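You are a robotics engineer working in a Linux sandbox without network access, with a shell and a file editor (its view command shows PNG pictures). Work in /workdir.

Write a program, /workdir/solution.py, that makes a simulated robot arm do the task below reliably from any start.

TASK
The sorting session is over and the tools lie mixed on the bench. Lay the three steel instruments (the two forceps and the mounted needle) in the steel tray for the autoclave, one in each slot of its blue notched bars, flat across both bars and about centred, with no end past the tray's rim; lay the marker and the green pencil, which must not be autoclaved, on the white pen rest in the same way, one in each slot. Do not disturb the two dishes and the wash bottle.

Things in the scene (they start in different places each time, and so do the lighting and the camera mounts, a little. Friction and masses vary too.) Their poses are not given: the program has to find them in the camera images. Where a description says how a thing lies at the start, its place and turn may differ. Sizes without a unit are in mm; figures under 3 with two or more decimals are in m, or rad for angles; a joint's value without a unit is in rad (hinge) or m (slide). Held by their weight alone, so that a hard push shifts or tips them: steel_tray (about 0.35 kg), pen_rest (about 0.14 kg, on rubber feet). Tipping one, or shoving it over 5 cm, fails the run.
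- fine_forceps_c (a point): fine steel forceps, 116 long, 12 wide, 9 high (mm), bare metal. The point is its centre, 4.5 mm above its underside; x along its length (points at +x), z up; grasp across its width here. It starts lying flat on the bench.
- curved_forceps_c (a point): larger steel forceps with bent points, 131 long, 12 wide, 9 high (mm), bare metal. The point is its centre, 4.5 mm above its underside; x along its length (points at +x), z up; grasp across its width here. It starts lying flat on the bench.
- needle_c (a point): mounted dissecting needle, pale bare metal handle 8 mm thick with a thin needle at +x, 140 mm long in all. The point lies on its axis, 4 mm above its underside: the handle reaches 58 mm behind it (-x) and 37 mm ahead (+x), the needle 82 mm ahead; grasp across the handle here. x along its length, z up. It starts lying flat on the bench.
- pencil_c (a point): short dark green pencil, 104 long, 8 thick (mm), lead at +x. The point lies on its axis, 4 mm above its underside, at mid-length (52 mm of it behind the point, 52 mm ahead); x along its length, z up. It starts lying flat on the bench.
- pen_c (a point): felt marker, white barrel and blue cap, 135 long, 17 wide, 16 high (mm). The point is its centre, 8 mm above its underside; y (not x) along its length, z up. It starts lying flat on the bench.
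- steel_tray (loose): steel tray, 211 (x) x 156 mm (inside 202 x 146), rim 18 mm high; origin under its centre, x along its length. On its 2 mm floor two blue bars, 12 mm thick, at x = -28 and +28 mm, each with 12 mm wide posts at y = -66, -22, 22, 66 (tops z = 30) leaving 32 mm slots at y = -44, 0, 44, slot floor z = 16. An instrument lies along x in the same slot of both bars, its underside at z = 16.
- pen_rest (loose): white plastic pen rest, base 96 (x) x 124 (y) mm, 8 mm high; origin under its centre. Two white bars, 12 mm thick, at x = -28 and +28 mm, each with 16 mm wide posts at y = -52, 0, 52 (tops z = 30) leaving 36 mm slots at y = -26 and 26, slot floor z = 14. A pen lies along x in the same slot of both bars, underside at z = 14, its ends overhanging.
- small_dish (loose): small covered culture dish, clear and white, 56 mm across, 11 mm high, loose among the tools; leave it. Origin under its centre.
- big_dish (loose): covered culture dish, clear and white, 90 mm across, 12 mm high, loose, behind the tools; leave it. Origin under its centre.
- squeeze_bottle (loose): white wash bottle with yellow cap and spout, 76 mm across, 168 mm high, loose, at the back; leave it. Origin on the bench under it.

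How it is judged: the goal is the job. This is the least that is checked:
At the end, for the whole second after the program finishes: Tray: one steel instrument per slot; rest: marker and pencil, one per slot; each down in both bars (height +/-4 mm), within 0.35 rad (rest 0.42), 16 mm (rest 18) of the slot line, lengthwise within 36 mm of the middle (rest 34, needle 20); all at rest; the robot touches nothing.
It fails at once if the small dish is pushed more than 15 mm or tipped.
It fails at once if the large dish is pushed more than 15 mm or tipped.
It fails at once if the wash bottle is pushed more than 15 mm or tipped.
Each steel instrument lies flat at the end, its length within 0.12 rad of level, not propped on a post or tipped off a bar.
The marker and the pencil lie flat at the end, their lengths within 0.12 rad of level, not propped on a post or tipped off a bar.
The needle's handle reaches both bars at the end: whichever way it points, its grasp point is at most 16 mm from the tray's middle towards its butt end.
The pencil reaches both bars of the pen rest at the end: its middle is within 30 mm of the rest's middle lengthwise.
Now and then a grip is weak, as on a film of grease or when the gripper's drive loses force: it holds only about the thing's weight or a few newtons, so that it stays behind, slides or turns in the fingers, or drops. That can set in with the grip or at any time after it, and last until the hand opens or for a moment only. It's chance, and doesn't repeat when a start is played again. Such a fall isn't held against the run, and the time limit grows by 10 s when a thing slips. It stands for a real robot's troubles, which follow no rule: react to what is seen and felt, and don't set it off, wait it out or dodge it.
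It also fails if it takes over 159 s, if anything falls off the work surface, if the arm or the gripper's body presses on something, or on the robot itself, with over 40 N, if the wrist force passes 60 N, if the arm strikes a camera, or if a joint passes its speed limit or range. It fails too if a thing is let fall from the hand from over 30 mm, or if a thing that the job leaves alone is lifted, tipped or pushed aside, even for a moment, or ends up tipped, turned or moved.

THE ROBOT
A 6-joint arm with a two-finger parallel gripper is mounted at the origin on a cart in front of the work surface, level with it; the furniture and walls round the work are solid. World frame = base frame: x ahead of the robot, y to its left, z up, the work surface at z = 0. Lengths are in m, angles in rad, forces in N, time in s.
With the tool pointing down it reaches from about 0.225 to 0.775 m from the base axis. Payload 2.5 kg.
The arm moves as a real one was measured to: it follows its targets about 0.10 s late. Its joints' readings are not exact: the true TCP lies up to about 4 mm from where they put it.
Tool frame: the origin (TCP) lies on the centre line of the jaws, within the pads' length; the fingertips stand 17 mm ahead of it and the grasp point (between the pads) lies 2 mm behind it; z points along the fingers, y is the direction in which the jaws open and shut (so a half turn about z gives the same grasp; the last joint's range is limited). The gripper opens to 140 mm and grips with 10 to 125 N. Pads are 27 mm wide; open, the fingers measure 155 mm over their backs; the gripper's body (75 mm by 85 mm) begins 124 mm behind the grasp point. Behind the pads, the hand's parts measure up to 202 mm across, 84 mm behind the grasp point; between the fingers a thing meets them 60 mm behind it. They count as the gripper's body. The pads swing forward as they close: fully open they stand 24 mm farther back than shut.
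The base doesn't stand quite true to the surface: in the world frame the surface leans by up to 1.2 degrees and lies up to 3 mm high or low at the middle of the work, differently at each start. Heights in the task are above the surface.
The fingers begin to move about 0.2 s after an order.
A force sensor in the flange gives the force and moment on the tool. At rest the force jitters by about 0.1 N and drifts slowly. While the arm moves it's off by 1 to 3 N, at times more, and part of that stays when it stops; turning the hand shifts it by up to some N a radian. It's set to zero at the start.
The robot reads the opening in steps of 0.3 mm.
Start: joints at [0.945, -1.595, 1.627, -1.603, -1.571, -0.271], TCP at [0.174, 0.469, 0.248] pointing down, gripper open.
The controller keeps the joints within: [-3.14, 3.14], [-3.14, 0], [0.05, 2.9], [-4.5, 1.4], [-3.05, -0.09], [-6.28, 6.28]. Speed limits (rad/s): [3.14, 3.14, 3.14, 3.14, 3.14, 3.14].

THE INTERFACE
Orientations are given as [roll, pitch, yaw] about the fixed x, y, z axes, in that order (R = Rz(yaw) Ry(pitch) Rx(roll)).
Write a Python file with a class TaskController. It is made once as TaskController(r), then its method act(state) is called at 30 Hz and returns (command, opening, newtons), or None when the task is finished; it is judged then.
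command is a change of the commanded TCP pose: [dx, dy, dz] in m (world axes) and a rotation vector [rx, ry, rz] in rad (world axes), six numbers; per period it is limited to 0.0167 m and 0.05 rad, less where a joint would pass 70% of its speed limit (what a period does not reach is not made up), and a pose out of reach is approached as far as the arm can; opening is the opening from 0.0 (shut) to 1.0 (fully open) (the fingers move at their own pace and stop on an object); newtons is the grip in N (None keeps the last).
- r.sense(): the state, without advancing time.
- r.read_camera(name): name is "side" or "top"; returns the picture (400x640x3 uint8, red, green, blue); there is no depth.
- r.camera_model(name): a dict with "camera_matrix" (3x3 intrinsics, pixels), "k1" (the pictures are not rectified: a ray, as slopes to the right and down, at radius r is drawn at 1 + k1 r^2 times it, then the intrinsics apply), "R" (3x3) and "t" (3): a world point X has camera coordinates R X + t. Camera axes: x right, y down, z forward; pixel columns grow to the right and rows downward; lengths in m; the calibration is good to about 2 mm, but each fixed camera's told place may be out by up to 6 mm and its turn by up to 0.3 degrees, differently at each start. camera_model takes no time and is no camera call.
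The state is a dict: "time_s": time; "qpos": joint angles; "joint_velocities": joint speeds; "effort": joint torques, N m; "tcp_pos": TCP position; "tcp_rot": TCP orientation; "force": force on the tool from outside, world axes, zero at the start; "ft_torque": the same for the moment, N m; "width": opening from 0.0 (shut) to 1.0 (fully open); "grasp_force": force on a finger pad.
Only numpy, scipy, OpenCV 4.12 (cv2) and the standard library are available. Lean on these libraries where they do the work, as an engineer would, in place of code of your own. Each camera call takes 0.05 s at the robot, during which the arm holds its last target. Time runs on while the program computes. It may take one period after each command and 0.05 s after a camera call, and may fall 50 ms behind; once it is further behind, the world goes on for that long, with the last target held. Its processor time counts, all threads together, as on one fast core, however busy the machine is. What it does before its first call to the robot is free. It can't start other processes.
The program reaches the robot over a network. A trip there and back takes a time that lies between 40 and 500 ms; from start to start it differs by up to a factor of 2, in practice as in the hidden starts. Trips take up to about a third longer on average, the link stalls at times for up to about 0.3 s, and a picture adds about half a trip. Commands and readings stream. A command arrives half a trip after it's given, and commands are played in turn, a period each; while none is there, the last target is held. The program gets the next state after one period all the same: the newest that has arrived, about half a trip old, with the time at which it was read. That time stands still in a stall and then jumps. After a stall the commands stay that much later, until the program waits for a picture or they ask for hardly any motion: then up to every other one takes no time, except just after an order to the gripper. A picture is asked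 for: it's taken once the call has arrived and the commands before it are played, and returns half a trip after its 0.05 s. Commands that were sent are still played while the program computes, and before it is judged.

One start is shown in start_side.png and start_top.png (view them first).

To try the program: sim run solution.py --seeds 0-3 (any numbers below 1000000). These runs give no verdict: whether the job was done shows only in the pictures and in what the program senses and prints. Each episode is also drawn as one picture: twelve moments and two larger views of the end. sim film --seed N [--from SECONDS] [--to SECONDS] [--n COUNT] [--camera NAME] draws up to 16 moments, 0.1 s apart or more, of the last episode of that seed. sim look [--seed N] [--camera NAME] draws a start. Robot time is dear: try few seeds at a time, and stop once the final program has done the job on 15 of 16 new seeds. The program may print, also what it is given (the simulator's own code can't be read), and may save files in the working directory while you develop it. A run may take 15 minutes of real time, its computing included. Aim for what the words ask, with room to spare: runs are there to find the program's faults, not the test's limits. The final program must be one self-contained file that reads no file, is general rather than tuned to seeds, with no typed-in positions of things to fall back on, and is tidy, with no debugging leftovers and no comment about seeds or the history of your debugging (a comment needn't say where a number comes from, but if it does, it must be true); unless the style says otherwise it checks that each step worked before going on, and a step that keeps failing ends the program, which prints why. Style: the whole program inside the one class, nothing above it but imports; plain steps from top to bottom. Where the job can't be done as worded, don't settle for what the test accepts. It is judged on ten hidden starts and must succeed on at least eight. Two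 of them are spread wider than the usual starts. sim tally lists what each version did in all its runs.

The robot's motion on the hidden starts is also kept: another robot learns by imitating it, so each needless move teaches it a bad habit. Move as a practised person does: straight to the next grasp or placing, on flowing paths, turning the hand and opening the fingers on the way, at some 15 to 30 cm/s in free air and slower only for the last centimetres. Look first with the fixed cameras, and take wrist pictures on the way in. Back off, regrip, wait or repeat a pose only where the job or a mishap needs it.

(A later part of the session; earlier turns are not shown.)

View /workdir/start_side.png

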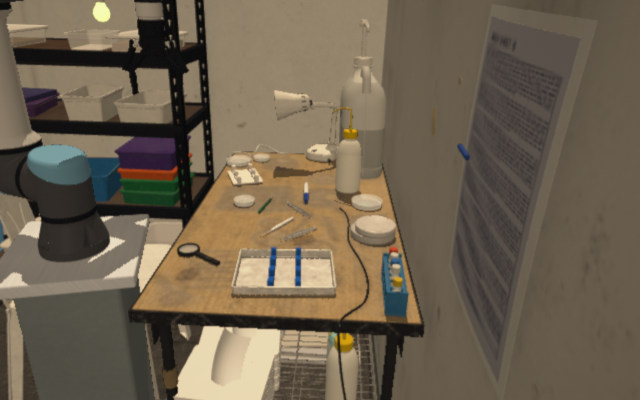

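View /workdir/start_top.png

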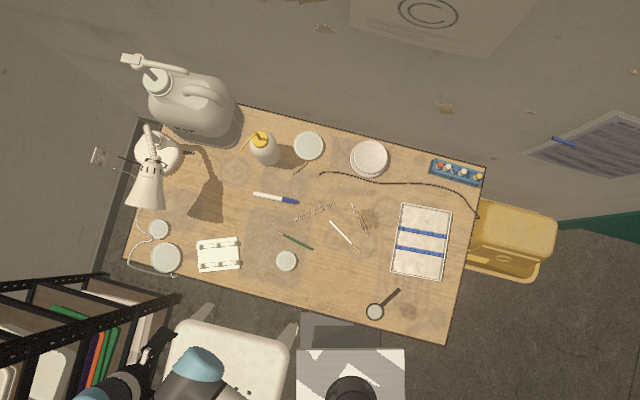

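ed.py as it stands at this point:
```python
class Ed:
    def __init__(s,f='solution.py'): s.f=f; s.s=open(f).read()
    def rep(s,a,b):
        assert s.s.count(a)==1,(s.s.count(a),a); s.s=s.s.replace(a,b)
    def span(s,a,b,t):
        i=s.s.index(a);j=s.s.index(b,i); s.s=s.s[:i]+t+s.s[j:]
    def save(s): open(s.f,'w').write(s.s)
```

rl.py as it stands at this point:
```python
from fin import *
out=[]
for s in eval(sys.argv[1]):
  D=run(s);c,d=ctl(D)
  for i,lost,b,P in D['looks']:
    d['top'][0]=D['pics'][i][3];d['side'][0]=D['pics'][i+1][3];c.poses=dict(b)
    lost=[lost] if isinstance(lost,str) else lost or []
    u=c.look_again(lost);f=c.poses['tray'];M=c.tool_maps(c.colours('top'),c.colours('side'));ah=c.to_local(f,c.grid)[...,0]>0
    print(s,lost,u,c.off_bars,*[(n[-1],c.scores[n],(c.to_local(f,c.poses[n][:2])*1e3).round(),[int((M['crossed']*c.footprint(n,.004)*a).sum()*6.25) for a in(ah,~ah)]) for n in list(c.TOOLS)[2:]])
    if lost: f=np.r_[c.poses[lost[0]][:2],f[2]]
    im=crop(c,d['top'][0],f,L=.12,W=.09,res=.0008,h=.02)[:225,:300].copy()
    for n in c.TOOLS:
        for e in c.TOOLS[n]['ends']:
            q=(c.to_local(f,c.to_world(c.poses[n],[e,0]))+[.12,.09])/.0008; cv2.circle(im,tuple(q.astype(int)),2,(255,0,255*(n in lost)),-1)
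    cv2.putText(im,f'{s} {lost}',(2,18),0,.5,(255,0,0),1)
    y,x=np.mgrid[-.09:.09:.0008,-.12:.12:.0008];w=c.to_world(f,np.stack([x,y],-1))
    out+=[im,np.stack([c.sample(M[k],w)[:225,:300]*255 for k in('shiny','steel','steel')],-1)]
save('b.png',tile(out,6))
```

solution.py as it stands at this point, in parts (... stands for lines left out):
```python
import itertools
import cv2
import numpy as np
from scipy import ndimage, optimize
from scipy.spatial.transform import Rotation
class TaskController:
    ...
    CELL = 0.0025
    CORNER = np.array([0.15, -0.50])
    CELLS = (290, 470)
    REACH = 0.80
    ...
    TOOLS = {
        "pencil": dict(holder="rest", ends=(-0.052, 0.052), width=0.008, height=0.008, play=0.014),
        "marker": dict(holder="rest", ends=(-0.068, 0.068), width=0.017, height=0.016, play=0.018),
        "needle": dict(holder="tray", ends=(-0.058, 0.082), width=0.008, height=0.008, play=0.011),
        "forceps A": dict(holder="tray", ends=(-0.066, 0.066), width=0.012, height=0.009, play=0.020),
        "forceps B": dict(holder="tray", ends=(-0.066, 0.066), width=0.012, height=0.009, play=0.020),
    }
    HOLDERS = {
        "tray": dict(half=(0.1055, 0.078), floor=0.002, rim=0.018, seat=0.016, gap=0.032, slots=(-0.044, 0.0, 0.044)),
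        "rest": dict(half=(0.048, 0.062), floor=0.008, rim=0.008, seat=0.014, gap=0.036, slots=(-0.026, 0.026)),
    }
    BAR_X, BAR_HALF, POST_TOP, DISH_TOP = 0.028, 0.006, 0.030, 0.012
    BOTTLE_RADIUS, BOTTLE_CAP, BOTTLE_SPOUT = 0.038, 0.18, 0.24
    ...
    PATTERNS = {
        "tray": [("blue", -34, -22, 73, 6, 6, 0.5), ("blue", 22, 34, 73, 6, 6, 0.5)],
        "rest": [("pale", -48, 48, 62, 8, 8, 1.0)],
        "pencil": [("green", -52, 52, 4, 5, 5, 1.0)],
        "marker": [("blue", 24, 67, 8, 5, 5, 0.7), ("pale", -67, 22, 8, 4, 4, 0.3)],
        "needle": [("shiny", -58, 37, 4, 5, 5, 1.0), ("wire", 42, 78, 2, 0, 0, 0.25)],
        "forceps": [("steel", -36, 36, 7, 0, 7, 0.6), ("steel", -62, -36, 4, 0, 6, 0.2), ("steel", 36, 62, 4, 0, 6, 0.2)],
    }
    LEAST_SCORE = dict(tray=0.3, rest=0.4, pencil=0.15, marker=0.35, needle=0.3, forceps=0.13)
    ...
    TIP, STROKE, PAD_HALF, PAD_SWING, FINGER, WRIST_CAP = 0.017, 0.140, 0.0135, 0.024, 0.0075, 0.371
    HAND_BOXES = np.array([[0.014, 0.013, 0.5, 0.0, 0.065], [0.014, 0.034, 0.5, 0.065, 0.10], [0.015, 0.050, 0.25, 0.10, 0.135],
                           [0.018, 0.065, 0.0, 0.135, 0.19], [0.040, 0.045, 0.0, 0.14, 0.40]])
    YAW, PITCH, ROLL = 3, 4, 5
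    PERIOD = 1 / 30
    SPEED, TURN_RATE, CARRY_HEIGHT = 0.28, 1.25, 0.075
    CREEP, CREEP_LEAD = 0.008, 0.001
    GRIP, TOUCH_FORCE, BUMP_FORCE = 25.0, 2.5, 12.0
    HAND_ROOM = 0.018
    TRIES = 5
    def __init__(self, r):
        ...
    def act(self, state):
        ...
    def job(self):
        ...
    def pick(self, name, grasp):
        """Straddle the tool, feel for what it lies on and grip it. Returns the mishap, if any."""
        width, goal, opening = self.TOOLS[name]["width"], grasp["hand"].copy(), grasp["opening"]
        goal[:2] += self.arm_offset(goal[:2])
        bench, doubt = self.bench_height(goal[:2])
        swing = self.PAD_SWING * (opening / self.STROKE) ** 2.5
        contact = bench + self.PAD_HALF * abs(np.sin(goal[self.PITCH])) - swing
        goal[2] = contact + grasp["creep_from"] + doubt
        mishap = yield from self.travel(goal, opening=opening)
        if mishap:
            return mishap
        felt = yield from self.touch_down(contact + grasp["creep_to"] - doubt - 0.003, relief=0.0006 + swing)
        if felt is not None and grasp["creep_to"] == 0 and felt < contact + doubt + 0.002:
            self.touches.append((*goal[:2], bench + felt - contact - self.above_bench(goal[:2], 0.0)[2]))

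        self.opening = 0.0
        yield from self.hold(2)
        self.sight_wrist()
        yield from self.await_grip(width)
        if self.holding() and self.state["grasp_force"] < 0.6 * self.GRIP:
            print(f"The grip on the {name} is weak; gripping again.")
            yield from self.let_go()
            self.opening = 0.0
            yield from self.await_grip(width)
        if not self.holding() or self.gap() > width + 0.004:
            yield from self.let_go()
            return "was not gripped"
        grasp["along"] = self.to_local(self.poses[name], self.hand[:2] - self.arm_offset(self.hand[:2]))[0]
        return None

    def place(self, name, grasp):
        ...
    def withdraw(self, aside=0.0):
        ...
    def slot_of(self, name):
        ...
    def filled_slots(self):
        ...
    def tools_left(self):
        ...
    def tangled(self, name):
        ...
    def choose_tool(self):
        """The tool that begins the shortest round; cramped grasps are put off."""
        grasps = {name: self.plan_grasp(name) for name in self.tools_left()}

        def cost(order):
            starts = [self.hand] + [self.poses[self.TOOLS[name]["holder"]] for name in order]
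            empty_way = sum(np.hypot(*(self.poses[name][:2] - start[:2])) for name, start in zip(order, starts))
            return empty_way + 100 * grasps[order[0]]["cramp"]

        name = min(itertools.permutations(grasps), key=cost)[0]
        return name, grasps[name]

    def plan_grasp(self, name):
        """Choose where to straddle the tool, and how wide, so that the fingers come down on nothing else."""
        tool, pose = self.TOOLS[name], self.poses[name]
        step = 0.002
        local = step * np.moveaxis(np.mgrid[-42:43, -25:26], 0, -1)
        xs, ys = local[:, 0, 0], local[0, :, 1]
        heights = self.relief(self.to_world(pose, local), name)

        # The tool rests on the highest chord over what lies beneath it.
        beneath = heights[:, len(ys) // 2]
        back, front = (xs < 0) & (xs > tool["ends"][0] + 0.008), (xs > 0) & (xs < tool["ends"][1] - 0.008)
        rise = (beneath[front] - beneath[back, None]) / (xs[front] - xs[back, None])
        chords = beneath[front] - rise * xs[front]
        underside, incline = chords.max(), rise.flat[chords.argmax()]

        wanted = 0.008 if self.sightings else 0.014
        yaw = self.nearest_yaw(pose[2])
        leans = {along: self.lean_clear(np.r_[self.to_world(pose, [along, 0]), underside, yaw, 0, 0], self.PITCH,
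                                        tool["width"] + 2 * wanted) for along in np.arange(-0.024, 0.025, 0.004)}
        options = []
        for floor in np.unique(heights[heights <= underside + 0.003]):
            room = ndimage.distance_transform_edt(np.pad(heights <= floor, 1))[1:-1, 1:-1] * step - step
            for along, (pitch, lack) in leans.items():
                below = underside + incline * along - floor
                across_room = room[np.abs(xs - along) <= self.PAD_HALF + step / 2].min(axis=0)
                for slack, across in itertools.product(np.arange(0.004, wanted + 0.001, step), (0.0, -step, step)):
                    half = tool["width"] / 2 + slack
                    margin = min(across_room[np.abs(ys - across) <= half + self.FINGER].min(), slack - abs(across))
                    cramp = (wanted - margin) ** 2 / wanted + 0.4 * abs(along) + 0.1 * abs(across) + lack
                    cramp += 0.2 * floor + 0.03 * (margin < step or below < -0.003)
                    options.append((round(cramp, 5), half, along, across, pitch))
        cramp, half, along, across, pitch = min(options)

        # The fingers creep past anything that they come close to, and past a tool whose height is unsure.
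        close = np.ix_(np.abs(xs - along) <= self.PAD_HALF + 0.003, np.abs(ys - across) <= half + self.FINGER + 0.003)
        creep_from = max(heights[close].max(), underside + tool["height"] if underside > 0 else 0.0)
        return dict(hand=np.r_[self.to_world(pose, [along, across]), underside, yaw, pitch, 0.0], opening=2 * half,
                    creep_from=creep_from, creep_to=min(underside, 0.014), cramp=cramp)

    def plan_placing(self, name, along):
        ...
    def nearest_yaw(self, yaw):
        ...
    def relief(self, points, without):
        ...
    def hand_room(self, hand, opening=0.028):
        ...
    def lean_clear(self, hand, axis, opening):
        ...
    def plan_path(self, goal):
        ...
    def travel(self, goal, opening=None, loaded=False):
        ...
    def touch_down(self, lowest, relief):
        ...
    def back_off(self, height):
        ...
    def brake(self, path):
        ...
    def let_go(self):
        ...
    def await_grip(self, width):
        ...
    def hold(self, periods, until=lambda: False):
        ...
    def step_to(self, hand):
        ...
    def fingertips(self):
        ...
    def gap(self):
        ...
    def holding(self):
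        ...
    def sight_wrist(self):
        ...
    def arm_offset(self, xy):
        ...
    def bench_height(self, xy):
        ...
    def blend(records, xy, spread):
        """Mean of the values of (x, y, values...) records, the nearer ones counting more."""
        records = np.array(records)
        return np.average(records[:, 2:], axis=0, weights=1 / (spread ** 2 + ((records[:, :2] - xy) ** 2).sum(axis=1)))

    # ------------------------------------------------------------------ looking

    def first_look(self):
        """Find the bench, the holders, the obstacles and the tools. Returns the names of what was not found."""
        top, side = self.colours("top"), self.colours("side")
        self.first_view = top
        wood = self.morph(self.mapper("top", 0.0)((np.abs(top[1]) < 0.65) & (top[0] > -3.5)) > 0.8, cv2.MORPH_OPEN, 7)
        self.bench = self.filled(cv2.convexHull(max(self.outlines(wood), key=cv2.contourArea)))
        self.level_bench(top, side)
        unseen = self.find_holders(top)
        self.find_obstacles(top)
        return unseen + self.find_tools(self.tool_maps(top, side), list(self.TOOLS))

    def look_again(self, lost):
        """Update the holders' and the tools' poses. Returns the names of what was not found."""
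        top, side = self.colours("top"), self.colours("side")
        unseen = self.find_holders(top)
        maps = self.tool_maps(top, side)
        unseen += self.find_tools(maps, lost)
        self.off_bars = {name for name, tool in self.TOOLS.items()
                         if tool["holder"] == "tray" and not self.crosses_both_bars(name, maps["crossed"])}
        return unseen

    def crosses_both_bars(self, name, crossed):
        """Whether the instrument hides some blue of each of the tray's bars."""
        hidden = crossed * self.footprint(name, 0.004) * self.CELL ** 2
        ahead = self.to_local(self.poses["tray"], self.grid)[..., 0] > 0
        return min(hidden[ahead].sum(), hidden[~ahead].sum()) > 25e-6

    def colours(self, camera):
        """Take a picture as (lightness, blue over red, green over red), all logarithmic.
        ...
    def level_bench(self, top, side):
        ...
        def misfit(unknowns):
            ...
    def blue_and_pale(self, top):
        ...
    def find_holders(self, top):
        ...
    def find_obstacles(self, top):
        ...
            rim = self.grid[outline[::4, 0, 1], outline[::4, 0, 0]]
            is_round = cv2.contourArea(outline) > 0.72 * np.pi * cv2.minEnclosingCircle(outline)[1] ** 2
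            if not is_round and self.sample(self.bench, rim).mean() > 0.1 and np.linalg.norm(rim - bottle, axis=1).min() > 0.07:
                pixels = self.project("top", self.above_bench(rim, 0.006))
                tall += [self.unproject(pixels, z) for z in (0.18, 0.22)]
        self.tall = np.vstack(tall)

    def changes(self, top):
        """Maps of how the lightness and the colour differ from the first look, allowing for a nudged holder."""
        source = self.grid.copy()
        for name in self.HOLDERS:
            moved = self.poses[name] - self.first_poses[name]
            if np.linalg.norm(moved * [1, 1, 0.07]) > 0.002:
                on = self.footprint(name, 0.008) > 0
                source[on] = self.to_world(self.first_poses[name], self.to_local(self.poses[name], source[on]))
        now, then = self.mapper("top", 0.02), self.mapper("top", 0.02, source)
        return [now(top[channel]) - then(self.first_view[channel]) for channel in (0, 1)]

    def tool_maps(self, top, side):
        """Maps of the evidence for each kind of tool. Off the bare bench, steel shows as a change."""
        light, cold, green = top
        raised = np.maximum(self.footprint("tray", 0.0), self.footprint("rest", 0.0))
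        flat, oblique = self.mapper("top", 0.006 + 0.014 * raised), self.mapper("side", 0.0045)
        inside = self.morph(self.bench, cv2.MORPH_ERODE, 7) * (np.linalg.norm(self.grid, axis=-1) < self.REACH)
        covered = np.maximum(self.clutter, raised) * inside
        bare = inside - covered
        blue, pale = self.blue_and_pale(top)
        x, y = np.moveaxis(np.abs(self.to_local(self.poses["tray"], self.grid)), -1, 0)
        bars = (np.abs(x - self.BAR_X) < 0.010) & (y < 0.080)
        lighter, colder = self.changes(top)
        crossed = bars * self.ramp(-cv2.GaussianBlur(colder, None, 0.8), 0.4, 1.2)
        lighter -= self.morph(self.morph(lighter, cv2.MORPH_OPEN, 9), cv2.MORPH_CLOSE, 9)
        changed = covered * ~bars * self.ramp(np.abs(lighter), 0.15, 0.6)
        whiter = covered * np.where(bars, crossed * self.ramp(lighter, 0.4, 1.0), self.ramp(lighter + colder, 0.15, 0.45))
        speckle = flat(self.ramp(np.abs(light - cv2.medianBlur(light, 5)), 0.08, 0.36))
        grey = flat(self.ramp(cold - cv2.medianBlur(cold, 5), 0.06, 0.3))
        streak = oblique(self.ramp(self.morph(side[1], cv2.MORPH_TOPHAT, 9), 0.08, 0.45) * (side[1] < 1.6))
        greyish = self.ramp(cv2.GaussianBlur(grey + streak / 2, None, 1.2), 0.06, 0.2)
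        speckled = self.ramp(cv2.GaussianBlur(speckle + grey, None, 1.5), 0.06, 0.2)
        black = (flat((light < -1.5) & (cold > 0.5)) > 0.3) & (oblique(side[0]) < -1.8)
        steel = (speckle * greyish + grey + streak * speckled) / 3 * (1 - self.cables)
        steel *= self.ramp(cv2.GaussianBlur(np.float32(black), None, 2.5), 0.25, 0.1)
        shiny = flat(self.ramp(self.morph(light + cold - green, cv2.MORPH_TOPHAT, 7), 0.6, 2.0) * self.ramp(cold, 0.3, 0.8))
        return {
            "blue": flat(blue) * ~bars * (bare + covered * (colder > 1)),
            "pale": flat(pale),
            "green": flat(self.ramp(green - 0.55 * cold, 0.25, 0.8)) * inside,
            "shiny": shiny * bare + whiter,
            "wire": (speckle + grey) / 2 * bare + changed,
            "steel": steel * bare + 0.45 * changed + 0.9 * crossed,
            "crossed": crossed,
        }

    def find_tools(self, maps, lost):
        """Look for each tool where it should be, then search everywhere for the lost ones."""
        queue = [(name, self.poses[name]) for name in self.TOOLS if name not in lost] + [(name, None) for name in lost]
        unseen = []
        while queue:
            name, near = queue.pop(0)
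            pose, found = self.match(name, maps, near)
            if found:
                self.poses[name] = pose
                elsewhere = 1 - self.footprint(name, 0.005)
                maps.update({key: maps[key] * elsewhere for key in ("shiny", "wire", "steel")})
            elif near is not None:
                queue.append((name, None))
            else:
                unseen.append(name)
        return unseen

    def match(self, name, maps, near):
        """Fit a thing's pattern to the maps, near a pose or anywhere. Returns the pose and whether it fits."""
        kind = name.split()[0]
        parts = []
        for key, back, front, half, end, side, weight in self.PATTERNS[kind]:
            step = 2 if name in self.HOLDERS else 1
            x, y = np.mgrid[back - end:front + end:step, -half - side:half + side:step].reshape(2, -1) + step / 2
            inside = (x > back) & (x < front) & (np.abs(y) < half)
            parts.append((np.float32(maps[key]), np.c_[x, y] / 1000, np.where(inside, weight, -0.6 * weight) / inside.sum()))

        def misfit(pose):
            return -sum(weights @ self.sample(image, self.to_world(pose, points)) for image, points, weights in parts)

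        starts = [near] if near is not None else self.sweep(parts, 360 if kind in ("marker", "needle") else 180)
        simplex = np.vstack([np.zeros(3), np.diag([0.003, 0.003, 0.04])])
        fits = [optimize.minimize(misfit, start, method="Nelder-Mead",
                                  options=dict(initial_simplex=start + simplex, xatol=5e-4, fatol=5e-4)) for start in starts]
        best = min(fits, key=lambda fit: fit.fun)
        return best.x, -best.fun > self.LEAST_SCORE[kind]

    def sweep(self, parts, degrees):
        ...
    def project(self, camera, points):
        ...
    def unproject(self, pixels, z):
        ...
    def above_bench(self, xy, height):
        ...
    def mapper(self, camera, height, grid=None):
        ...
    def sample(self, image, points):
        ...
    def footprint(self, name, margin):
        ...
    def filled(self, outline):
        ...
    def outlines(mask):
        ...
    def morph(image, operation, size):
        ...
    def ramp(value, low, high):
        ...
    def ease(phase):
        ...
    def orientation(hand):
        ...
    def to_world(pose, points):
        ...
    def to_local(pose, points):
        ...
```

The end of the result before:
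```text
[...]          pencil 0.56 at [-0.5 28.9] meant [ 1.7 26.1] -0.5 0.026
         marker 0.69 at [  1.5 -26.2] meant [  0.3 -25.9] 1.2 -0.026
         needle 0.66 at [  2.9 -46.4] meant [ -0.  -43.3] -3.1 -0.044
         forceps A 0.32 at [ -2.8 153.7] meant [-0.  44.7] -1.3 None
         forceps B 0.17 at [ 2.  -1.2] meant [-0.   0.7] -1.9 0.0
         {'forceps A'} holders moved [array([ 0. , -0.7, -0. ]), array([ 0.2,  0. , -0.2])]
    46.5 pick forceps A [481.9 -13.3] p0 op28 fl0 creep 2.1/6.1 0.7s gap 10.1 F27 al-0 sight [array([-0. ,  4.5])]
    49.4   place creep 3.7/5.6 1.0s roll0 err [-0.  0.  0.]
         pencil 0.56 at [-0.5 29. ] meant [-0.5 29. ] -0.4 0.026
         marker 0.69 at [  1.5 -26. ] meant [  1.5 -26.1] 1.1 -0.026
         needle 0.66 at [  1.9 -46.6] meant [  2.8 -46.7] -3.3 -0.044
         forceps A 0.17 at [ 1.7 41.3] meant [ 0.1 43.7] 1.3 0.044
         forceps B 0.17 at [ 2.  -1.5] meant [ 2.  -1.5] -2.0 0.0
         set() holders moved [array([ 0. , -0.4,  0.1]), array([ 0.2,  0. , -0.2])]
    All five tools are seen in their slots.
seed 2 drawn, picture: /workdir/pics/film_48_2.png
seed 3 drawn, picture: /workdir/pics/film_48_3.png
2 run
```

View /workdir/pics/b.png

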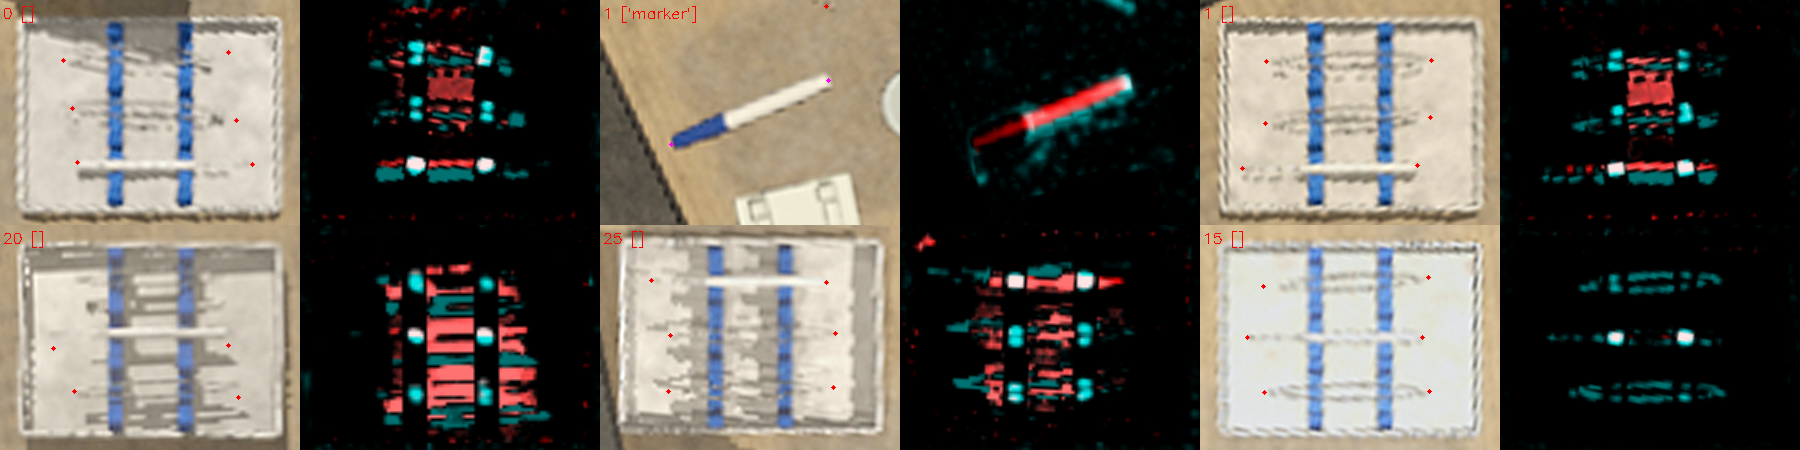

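```bash
cd /workdir; python3 - <<'E'
from ed import *
e=Ed()
e.span('    def first_look','    def crosses_both','''    def first_look(self):
        """Find the bench, the holders, the obstacles and the tools. Returns the names of what was not found."""
        top, side = self.colours("top"), self.colours("side")
        wood = self.morph(self.mapper("top", 0.0)((np.abs(top[1]) < 0.65) & (top[0] > -3.5)) > 0.8, cv2.MORPH_OPEN, 7)
        self.bench = self.filled(cv2.convexHull(max(self.outlines(wood), key=cv2.contourArea)))
        self.level_bench(top, side)
        unseen = self.find_holders(top)
        self.find_obstacles(top)
        unseen += self.find_tools(self.tool_maps(top, side), list(self.TOOLS))
        self.first_view, self.first_poses = top, dict(self.poses)
        self.first_places = sum(self.footprint(name, 0.01) for name in self.TOOLS if name in self.poses) > 0
        return unseen

    def look_again(self, lost):
        """Update the holders' and the tools' poses. Returns the names of what was not found."""
        top, side = self.colours("top"), self.colours("side")
        unseen = self.find_holders(top)
        maps = self.with_changes(self.tool_maps(top, side), top)
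        unseen += self.find_tools(maps, lost)
        self.off_bars = {name for name, tool in self.TOOLS.items()
                         if tool["holder"] == "tray" and not self.crosses_both_bars(name, maps["crossed"])}
        return unseen

''')
e.span('    def changes(self','    def find_tools','''    def tool_maps(self, top, side):
        """Maps of the evidence for each kind of tool lying on the bare bench."""
        light, cold, green = top
        raised = np.maximum(self.footprint("tray", 0.0), self.footprint("rest", 0.0))
        flat, oblique = self.mapper("top", 0.006 + 0.014 * raised), self.mapper("side", 0.0045)
        bare = self.workspace * (1 - np.maximum(self.clutter, raised))
        blue, pale = self.blue_and_pale(top)
        shiny = self.ramp(self.morph(light + cold - green, cv2.MORPH_TOPHAT, 7), 0.6, 2.0) * self.ramp(cold, 0.3, 0.8)

        # A forceps' arms are thinner than a pixel: a grey speckle from above, a grey streak from the side.
        speckle = flat(self.ramp(np.abs(light - cv2.medianBlur(light, 5)), 0.08, 0.36))
        grey = flat(self.ramp(cold - cv2.medianBlur(cold, 5), 0.06, 0.3))
        streak = oblique(self.ramp(self.morph(side[1], cv2.MORPH_TOPHAT, 9), 0.08, 0.45) * (side[1] < 1.6))
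        greyish = self.ramp(cv2.GaussianBlur(grey + streak / 2, None, 1.2), 0.06, 0.2)
        speckled = self.ramp(cv2.GaussianBlur(speckle + grey, None, 1.5), 0.06, 0.2)
        steel = (speckle * greyish + grey + streak * speckled) / 3 * (1 - self.cables)
        black = (flat((light < -1.5) & (cold > 0.5)) > 0.3) & (oblique(side[0]) < -1.4)
        coloured = flat((cold > 2.0) | (cold < -1.0)) > 0.3
        steel *= self.ramp(cv2.GaussianBlur(np.float32(black | coloured), None, 2.5), 0.2, 0.07)
        return {
            "blue": flat(blue) * bare,
            "pale": flat(pale),
            "green": flat(self.ramp(green - 0.55 * cold, 0.25, 0.8)) * self.workspace,
            "shiny": flat(shiny) * bare,
            "wire": (speckle + grey) / 2 * bare,
            "steel": steel * bare,
        }

    def with_changes(self, maps, top):
        """Weigh the evidence by what has changed since the first look; on the holders, that is all there is to see."""
        source = self.grid.copy()
        for name in self.HOLDERS:
            if np.linalg.norm((self.poses[name] - self.first_poses[name]) * [1, 1, 0.07]) > 0.0015:
                on = self.footprint(name, 0.008) > 0
                source[on] = self.to_world(self.first_poses[name], self.to_local(self.poses[name], source[on]))
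        now, then = self.mapper("top", 0.02), self.mapper("top", 0.02, source)
        covered = self.workspace * np.max([self.clutter, self.footprint("tray", 0.0), self.footprint("rest", 0.0)], axis=0)
        lighter, colder = [now(top[channel]) - then(self.first_view[channel]) for channel in (0, 1)]
        lighter -= np.median(lighter[covered > 0])
        colder -= np.median(colder[covered > 0])

        x, y = np.moveaxis(np.abs(self.to_local(self.poses["tray"], self.grid)), -1, 0)
        bars = (np.abs(x - self.BAR_X) < 0.009) & (y < 0.078)
        crossed = bars * self.ramp(-cv2.GaussianBlur(colder, None, 0.8), 0.25, 0.7)
        changed = self.ramp(np.abs(lighter), 0.12, 0.35)
        changed -= self.morph(changed, cv2.MORPH_OPEN, 13)
        whiter = np.where(bars, crossed * self.ramp(lighter, 0.4, 1.0), self.ramp(lighter + 1.5 * colder, 0.15, 0.45))
        lively = self.morph(cv2.GaussianBlur(np.abs(colder), None, 1.0) > 0.13, cv2.MORPH_DILATE, 7) + self.first_places > 0
        visible = 1 - self.arm_outline()
        return {
            "blue": (maps["blue"] + covered * now(self.blue_and_pale(top)[0]) * (colder > 1)) * visible,
            "pale": maps["pale"],
            "green": maps["green"] * lively * visible,
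            "shiny": (maps["shiny"] * lively + covered * whiter) * visible,
            "wire": (maps["wire"] * lively + covered * changed) * visible,
            "steel": (maps["steel"] * lively + covered * np.where(bars, 1.3 * crossed, 0.6 * changed)) * visible,
            "crossed": crossed,
        }

    def arm_outline(self):
        """The part of the map that the withdrawn arm may hide from the top camera."""
        angle = np.arange(0, 2 * np.pi, 0.4)
        ring = np.c_[np.cos(angle), np.sin(angle), 0 * angle]
        rings = [self.hand[:3] + [0, 0, up] + radius * ring for up, radius in ((0.0, 0.035), (0.17, 0.075), (0.39, 0.06))]
        points = self.unproject(self.project("top", np.vstack(rings + [0.2 * ring])), 0.0)[:, :2]
        return self.filled(cv2.convexHull(np.int32((points - self.CORNER)[:, ::-1] / self.CELL)))

''')
e.rep('''        self.level_bench(top, side)
''','''        self.workspace = self.morph(self.bench, cv2.MORPH_ERODE, 7) * (np.linalg.norm(self.grid, axis=-1) < self.REACH)
        self.level_bench(top, side)
''')
e.rep('''        self.sight_wrist()
''','''        if goal[self.PITCH] == 0:
            self.sight_wrist()
''')
e.rep('+ 0.1 * abs(across) + lack','+ 0.1 * abs(across) + lack + 0.01 * abs(pitch)')
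e.rep('''cramped grasps are put off."""
        grasps = {name: self.plan_grasp(name) for name in self.tools_left()}
''','''cramped grasps are put off, strays on the holders go first."""
        grasps = {name: self.plan_grasp(name) for name in self.tools_left()}
        grasps = {name: grasp for name, grasp in grasps.items() if grasp["creep_to"] > 0} or grasps
''')
e.rep('return empty_way + 100 * grasps','return empty_way + (20 if self.sightings else 200) * grasps')
e.save()
e=Ed('rl.py');e.rep("M=c.tool_maps(c.colours('top'),c.colours('side'))","M=c.with_changes(c.tool_maps(c.colours('top'),c.colours('side')),c.colours('top'))");e.rep("in D['looks']:","in D['looks'][:5]:");e.save()
E
OMP_NUM_THREADS=1 python3 rl.py '[0,1,20,25,15,2,3]'; OMP_NUM_THREADS=1 python3 - <<'E'
import subprocess;subprocess.run('cp pics/b.png pics/c.png',shell=True)
E
OMP_NUM_THREADS=1 python3 tv.py 'range(40)' | grep -v '^ ' | awk '{print $1,$2,$(NF-4),$(NF-3),$(NF-2)}' | paste - - - -
```

View /workdir/pics/c.png

```text
0 [] [] set() ('e', 0.54, array([ 0., 41.]), [172, 196]) ('A', 0.37, array([ 1., -3.]), [195, 185]) ('B', 0.37, array([ -3., -46.]), [213, 250])
1 ['marker'] [] {'forceps B', 'forceps A', 'needle'} ('e', 0.85, array([267., 465.]), [0, 0]) ('A', 0.4, array([103., 319.]), [0, 0]) ('B', 0.36, array([  7., 322.]), [0, 0])
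1 [] [] set() ('e', 0.65, array([-5., 43.]), [179, 179]) ('A', 0.37, array([3., 2.]), [200, 158]) ('B', 0.43, array([ -2., -42.]), [182, 218])
20 [] [] set() ('e', 0.66, array([ 3., -5.]), [181, 162]) ('A', 0.34, array([ 2., 42.]), [215, 200]) ('B', 0.32, array([  1., -46.]), [164, 227])
25 [] [] set() ('e', 0.79, array([ -0., -45.]), [224, 188]) ('A', 0.36, array([ 3., -2.]), [235, 220]) ('B', 0.37, array([ 0., 42.]), [237, 223])
15 [] [] set() ('e', 0.39, array([ 3., -1.]), [190, 165]) ('A', 0.34, array([-2., 43.]), [121, 82]) ('B', 0.37, array([ -1., -45.]), [96, 150])
2 ['pencil'] [] {'forceps B', 'forceps A', 'needle'} ('e', 0.87, array([-52., 143.]), [0, 0]) ('A', 0.44, array([-124.,  344.]), [0, 0]) ('B', 0.28, array([-142.,  127.]), [0, 0])
2 ['forceps A'] [] {'forceps B', 'forceps A', 'needle'} ('e', 0.88, array([-52., 143.]), [0, 0]) ('A', 0.24, array([-27.,  10.]), [1, 0]) ('B', 0.27, array([-142.,  127.]), [0, 0])
2 ['forceps A'] [] {'forceps B', 'forceps A', 'needle'} ('e', 0.88, array([-52., 143.]), [0, 0]) ('A', 0.24, array([-28.,  10.]), [0, 0]) ('B', 0.27, array([-142.,  128.]), [0, 0])
2 ['forceps A'] [] set() ('e', 0.73, array([ -3., -47.]), [165, 204]) ('A', 0.3, array([  4., -32.]), [40, 91]) ('B', 0.34, array([ 0., -5.]), [167, 256])
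2 ['forceps B'] [] {'forceps A'} ('e', 0.73, array([ -3., -47.]), [165, 204]) ('A', 0.24, array([-50.,  -8.]), [0, 244]) ('B', 0.31, array([  3., -32.]), [59, 77])
3 ['forceps A'] [] {'forceps A'} ('e', 0.71, array([  2., -46.]), [192, 191]) ('A', 0.29, array([  2., 155.]), [0, 0]) ('B', 0.36, array([ 3., -1.]), [134, 135])
3 [] [] set() ('e', 0.7, array([  2., -47.]), [193, 193]) ('A', 0.35, array([-0., 41.]), [118, 101]) ('B', 0.36, array([ 2., -2.]), [133, 136])
0 [] 0.36, 0.28, 0.08,	1 [] 0.39, 0.36, 0.12,	2 [] 0.43, 0.27, 0.14,	3 [] 0.36, 0.34, 0.16,
4 [] 0.33, 0.26, 0.11,	5 [] 0.38, 0.2, 0.06,	6 [] 0.37, 0.33, 0.06,	7 [] 0.39, 0.36, 0.16,
8 [] 0.37, 0.33, 0.12,	9 [] 0.33, 0.31, 0.09,	10 [] 0.36, 0.32, 0.06,	11 [] 0.38, 0.36, 0.07,
12 [] 0.36, 0.33, 0.07,	13 [] 0.35, 0.35, 0.06,	14 [] 0.4, 0.35, 0.09,	15 [] 0.38, 0.36, 0.1,
16 [] 0.38, 0.34, 0.11,	17 [] 0.35, 0.31, 0.12,	18 [] 0.42, 0.35, 0.06,	19 [] 0.32, 0.32, 0.08,
20 [] 0.39, 0.37, 0.16,	21 [] 0.35, 0.35, 0.07,	22 [] 0.34, 0.22, 0.07,	23 [] 0.41, 0.39, 0.09,
24 [] 0.4, 0.39, 0.11,	25 [] 0.36, 0.36, 0.13,	26 [] 0.39, 0.31, 0.1,	27 [] 0.36, 0.33, 0.07,
28 [] 0.38, 0.36, 0.05,	29 [] 0.36, 0.35, 0.12,	30 [] 0.39, 0.35, 0.18,	31 [] 0.38, 0.36, 0.16,
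32 [] 0.36, 0.33, 0.07,	33 [] 0.38, 0.34, 0.09,	34 [] 0.36, 0.31, 0.12,	35 [] 0.35, 0.31, 0.11,
36 [] 0.33, 0.31, 0.04,	37 [] 0.37, 0.34, 0.11,	38 [] 0.37, 0.35, 0.07,	39 [] 0.36, 0.29, 0.05,
```

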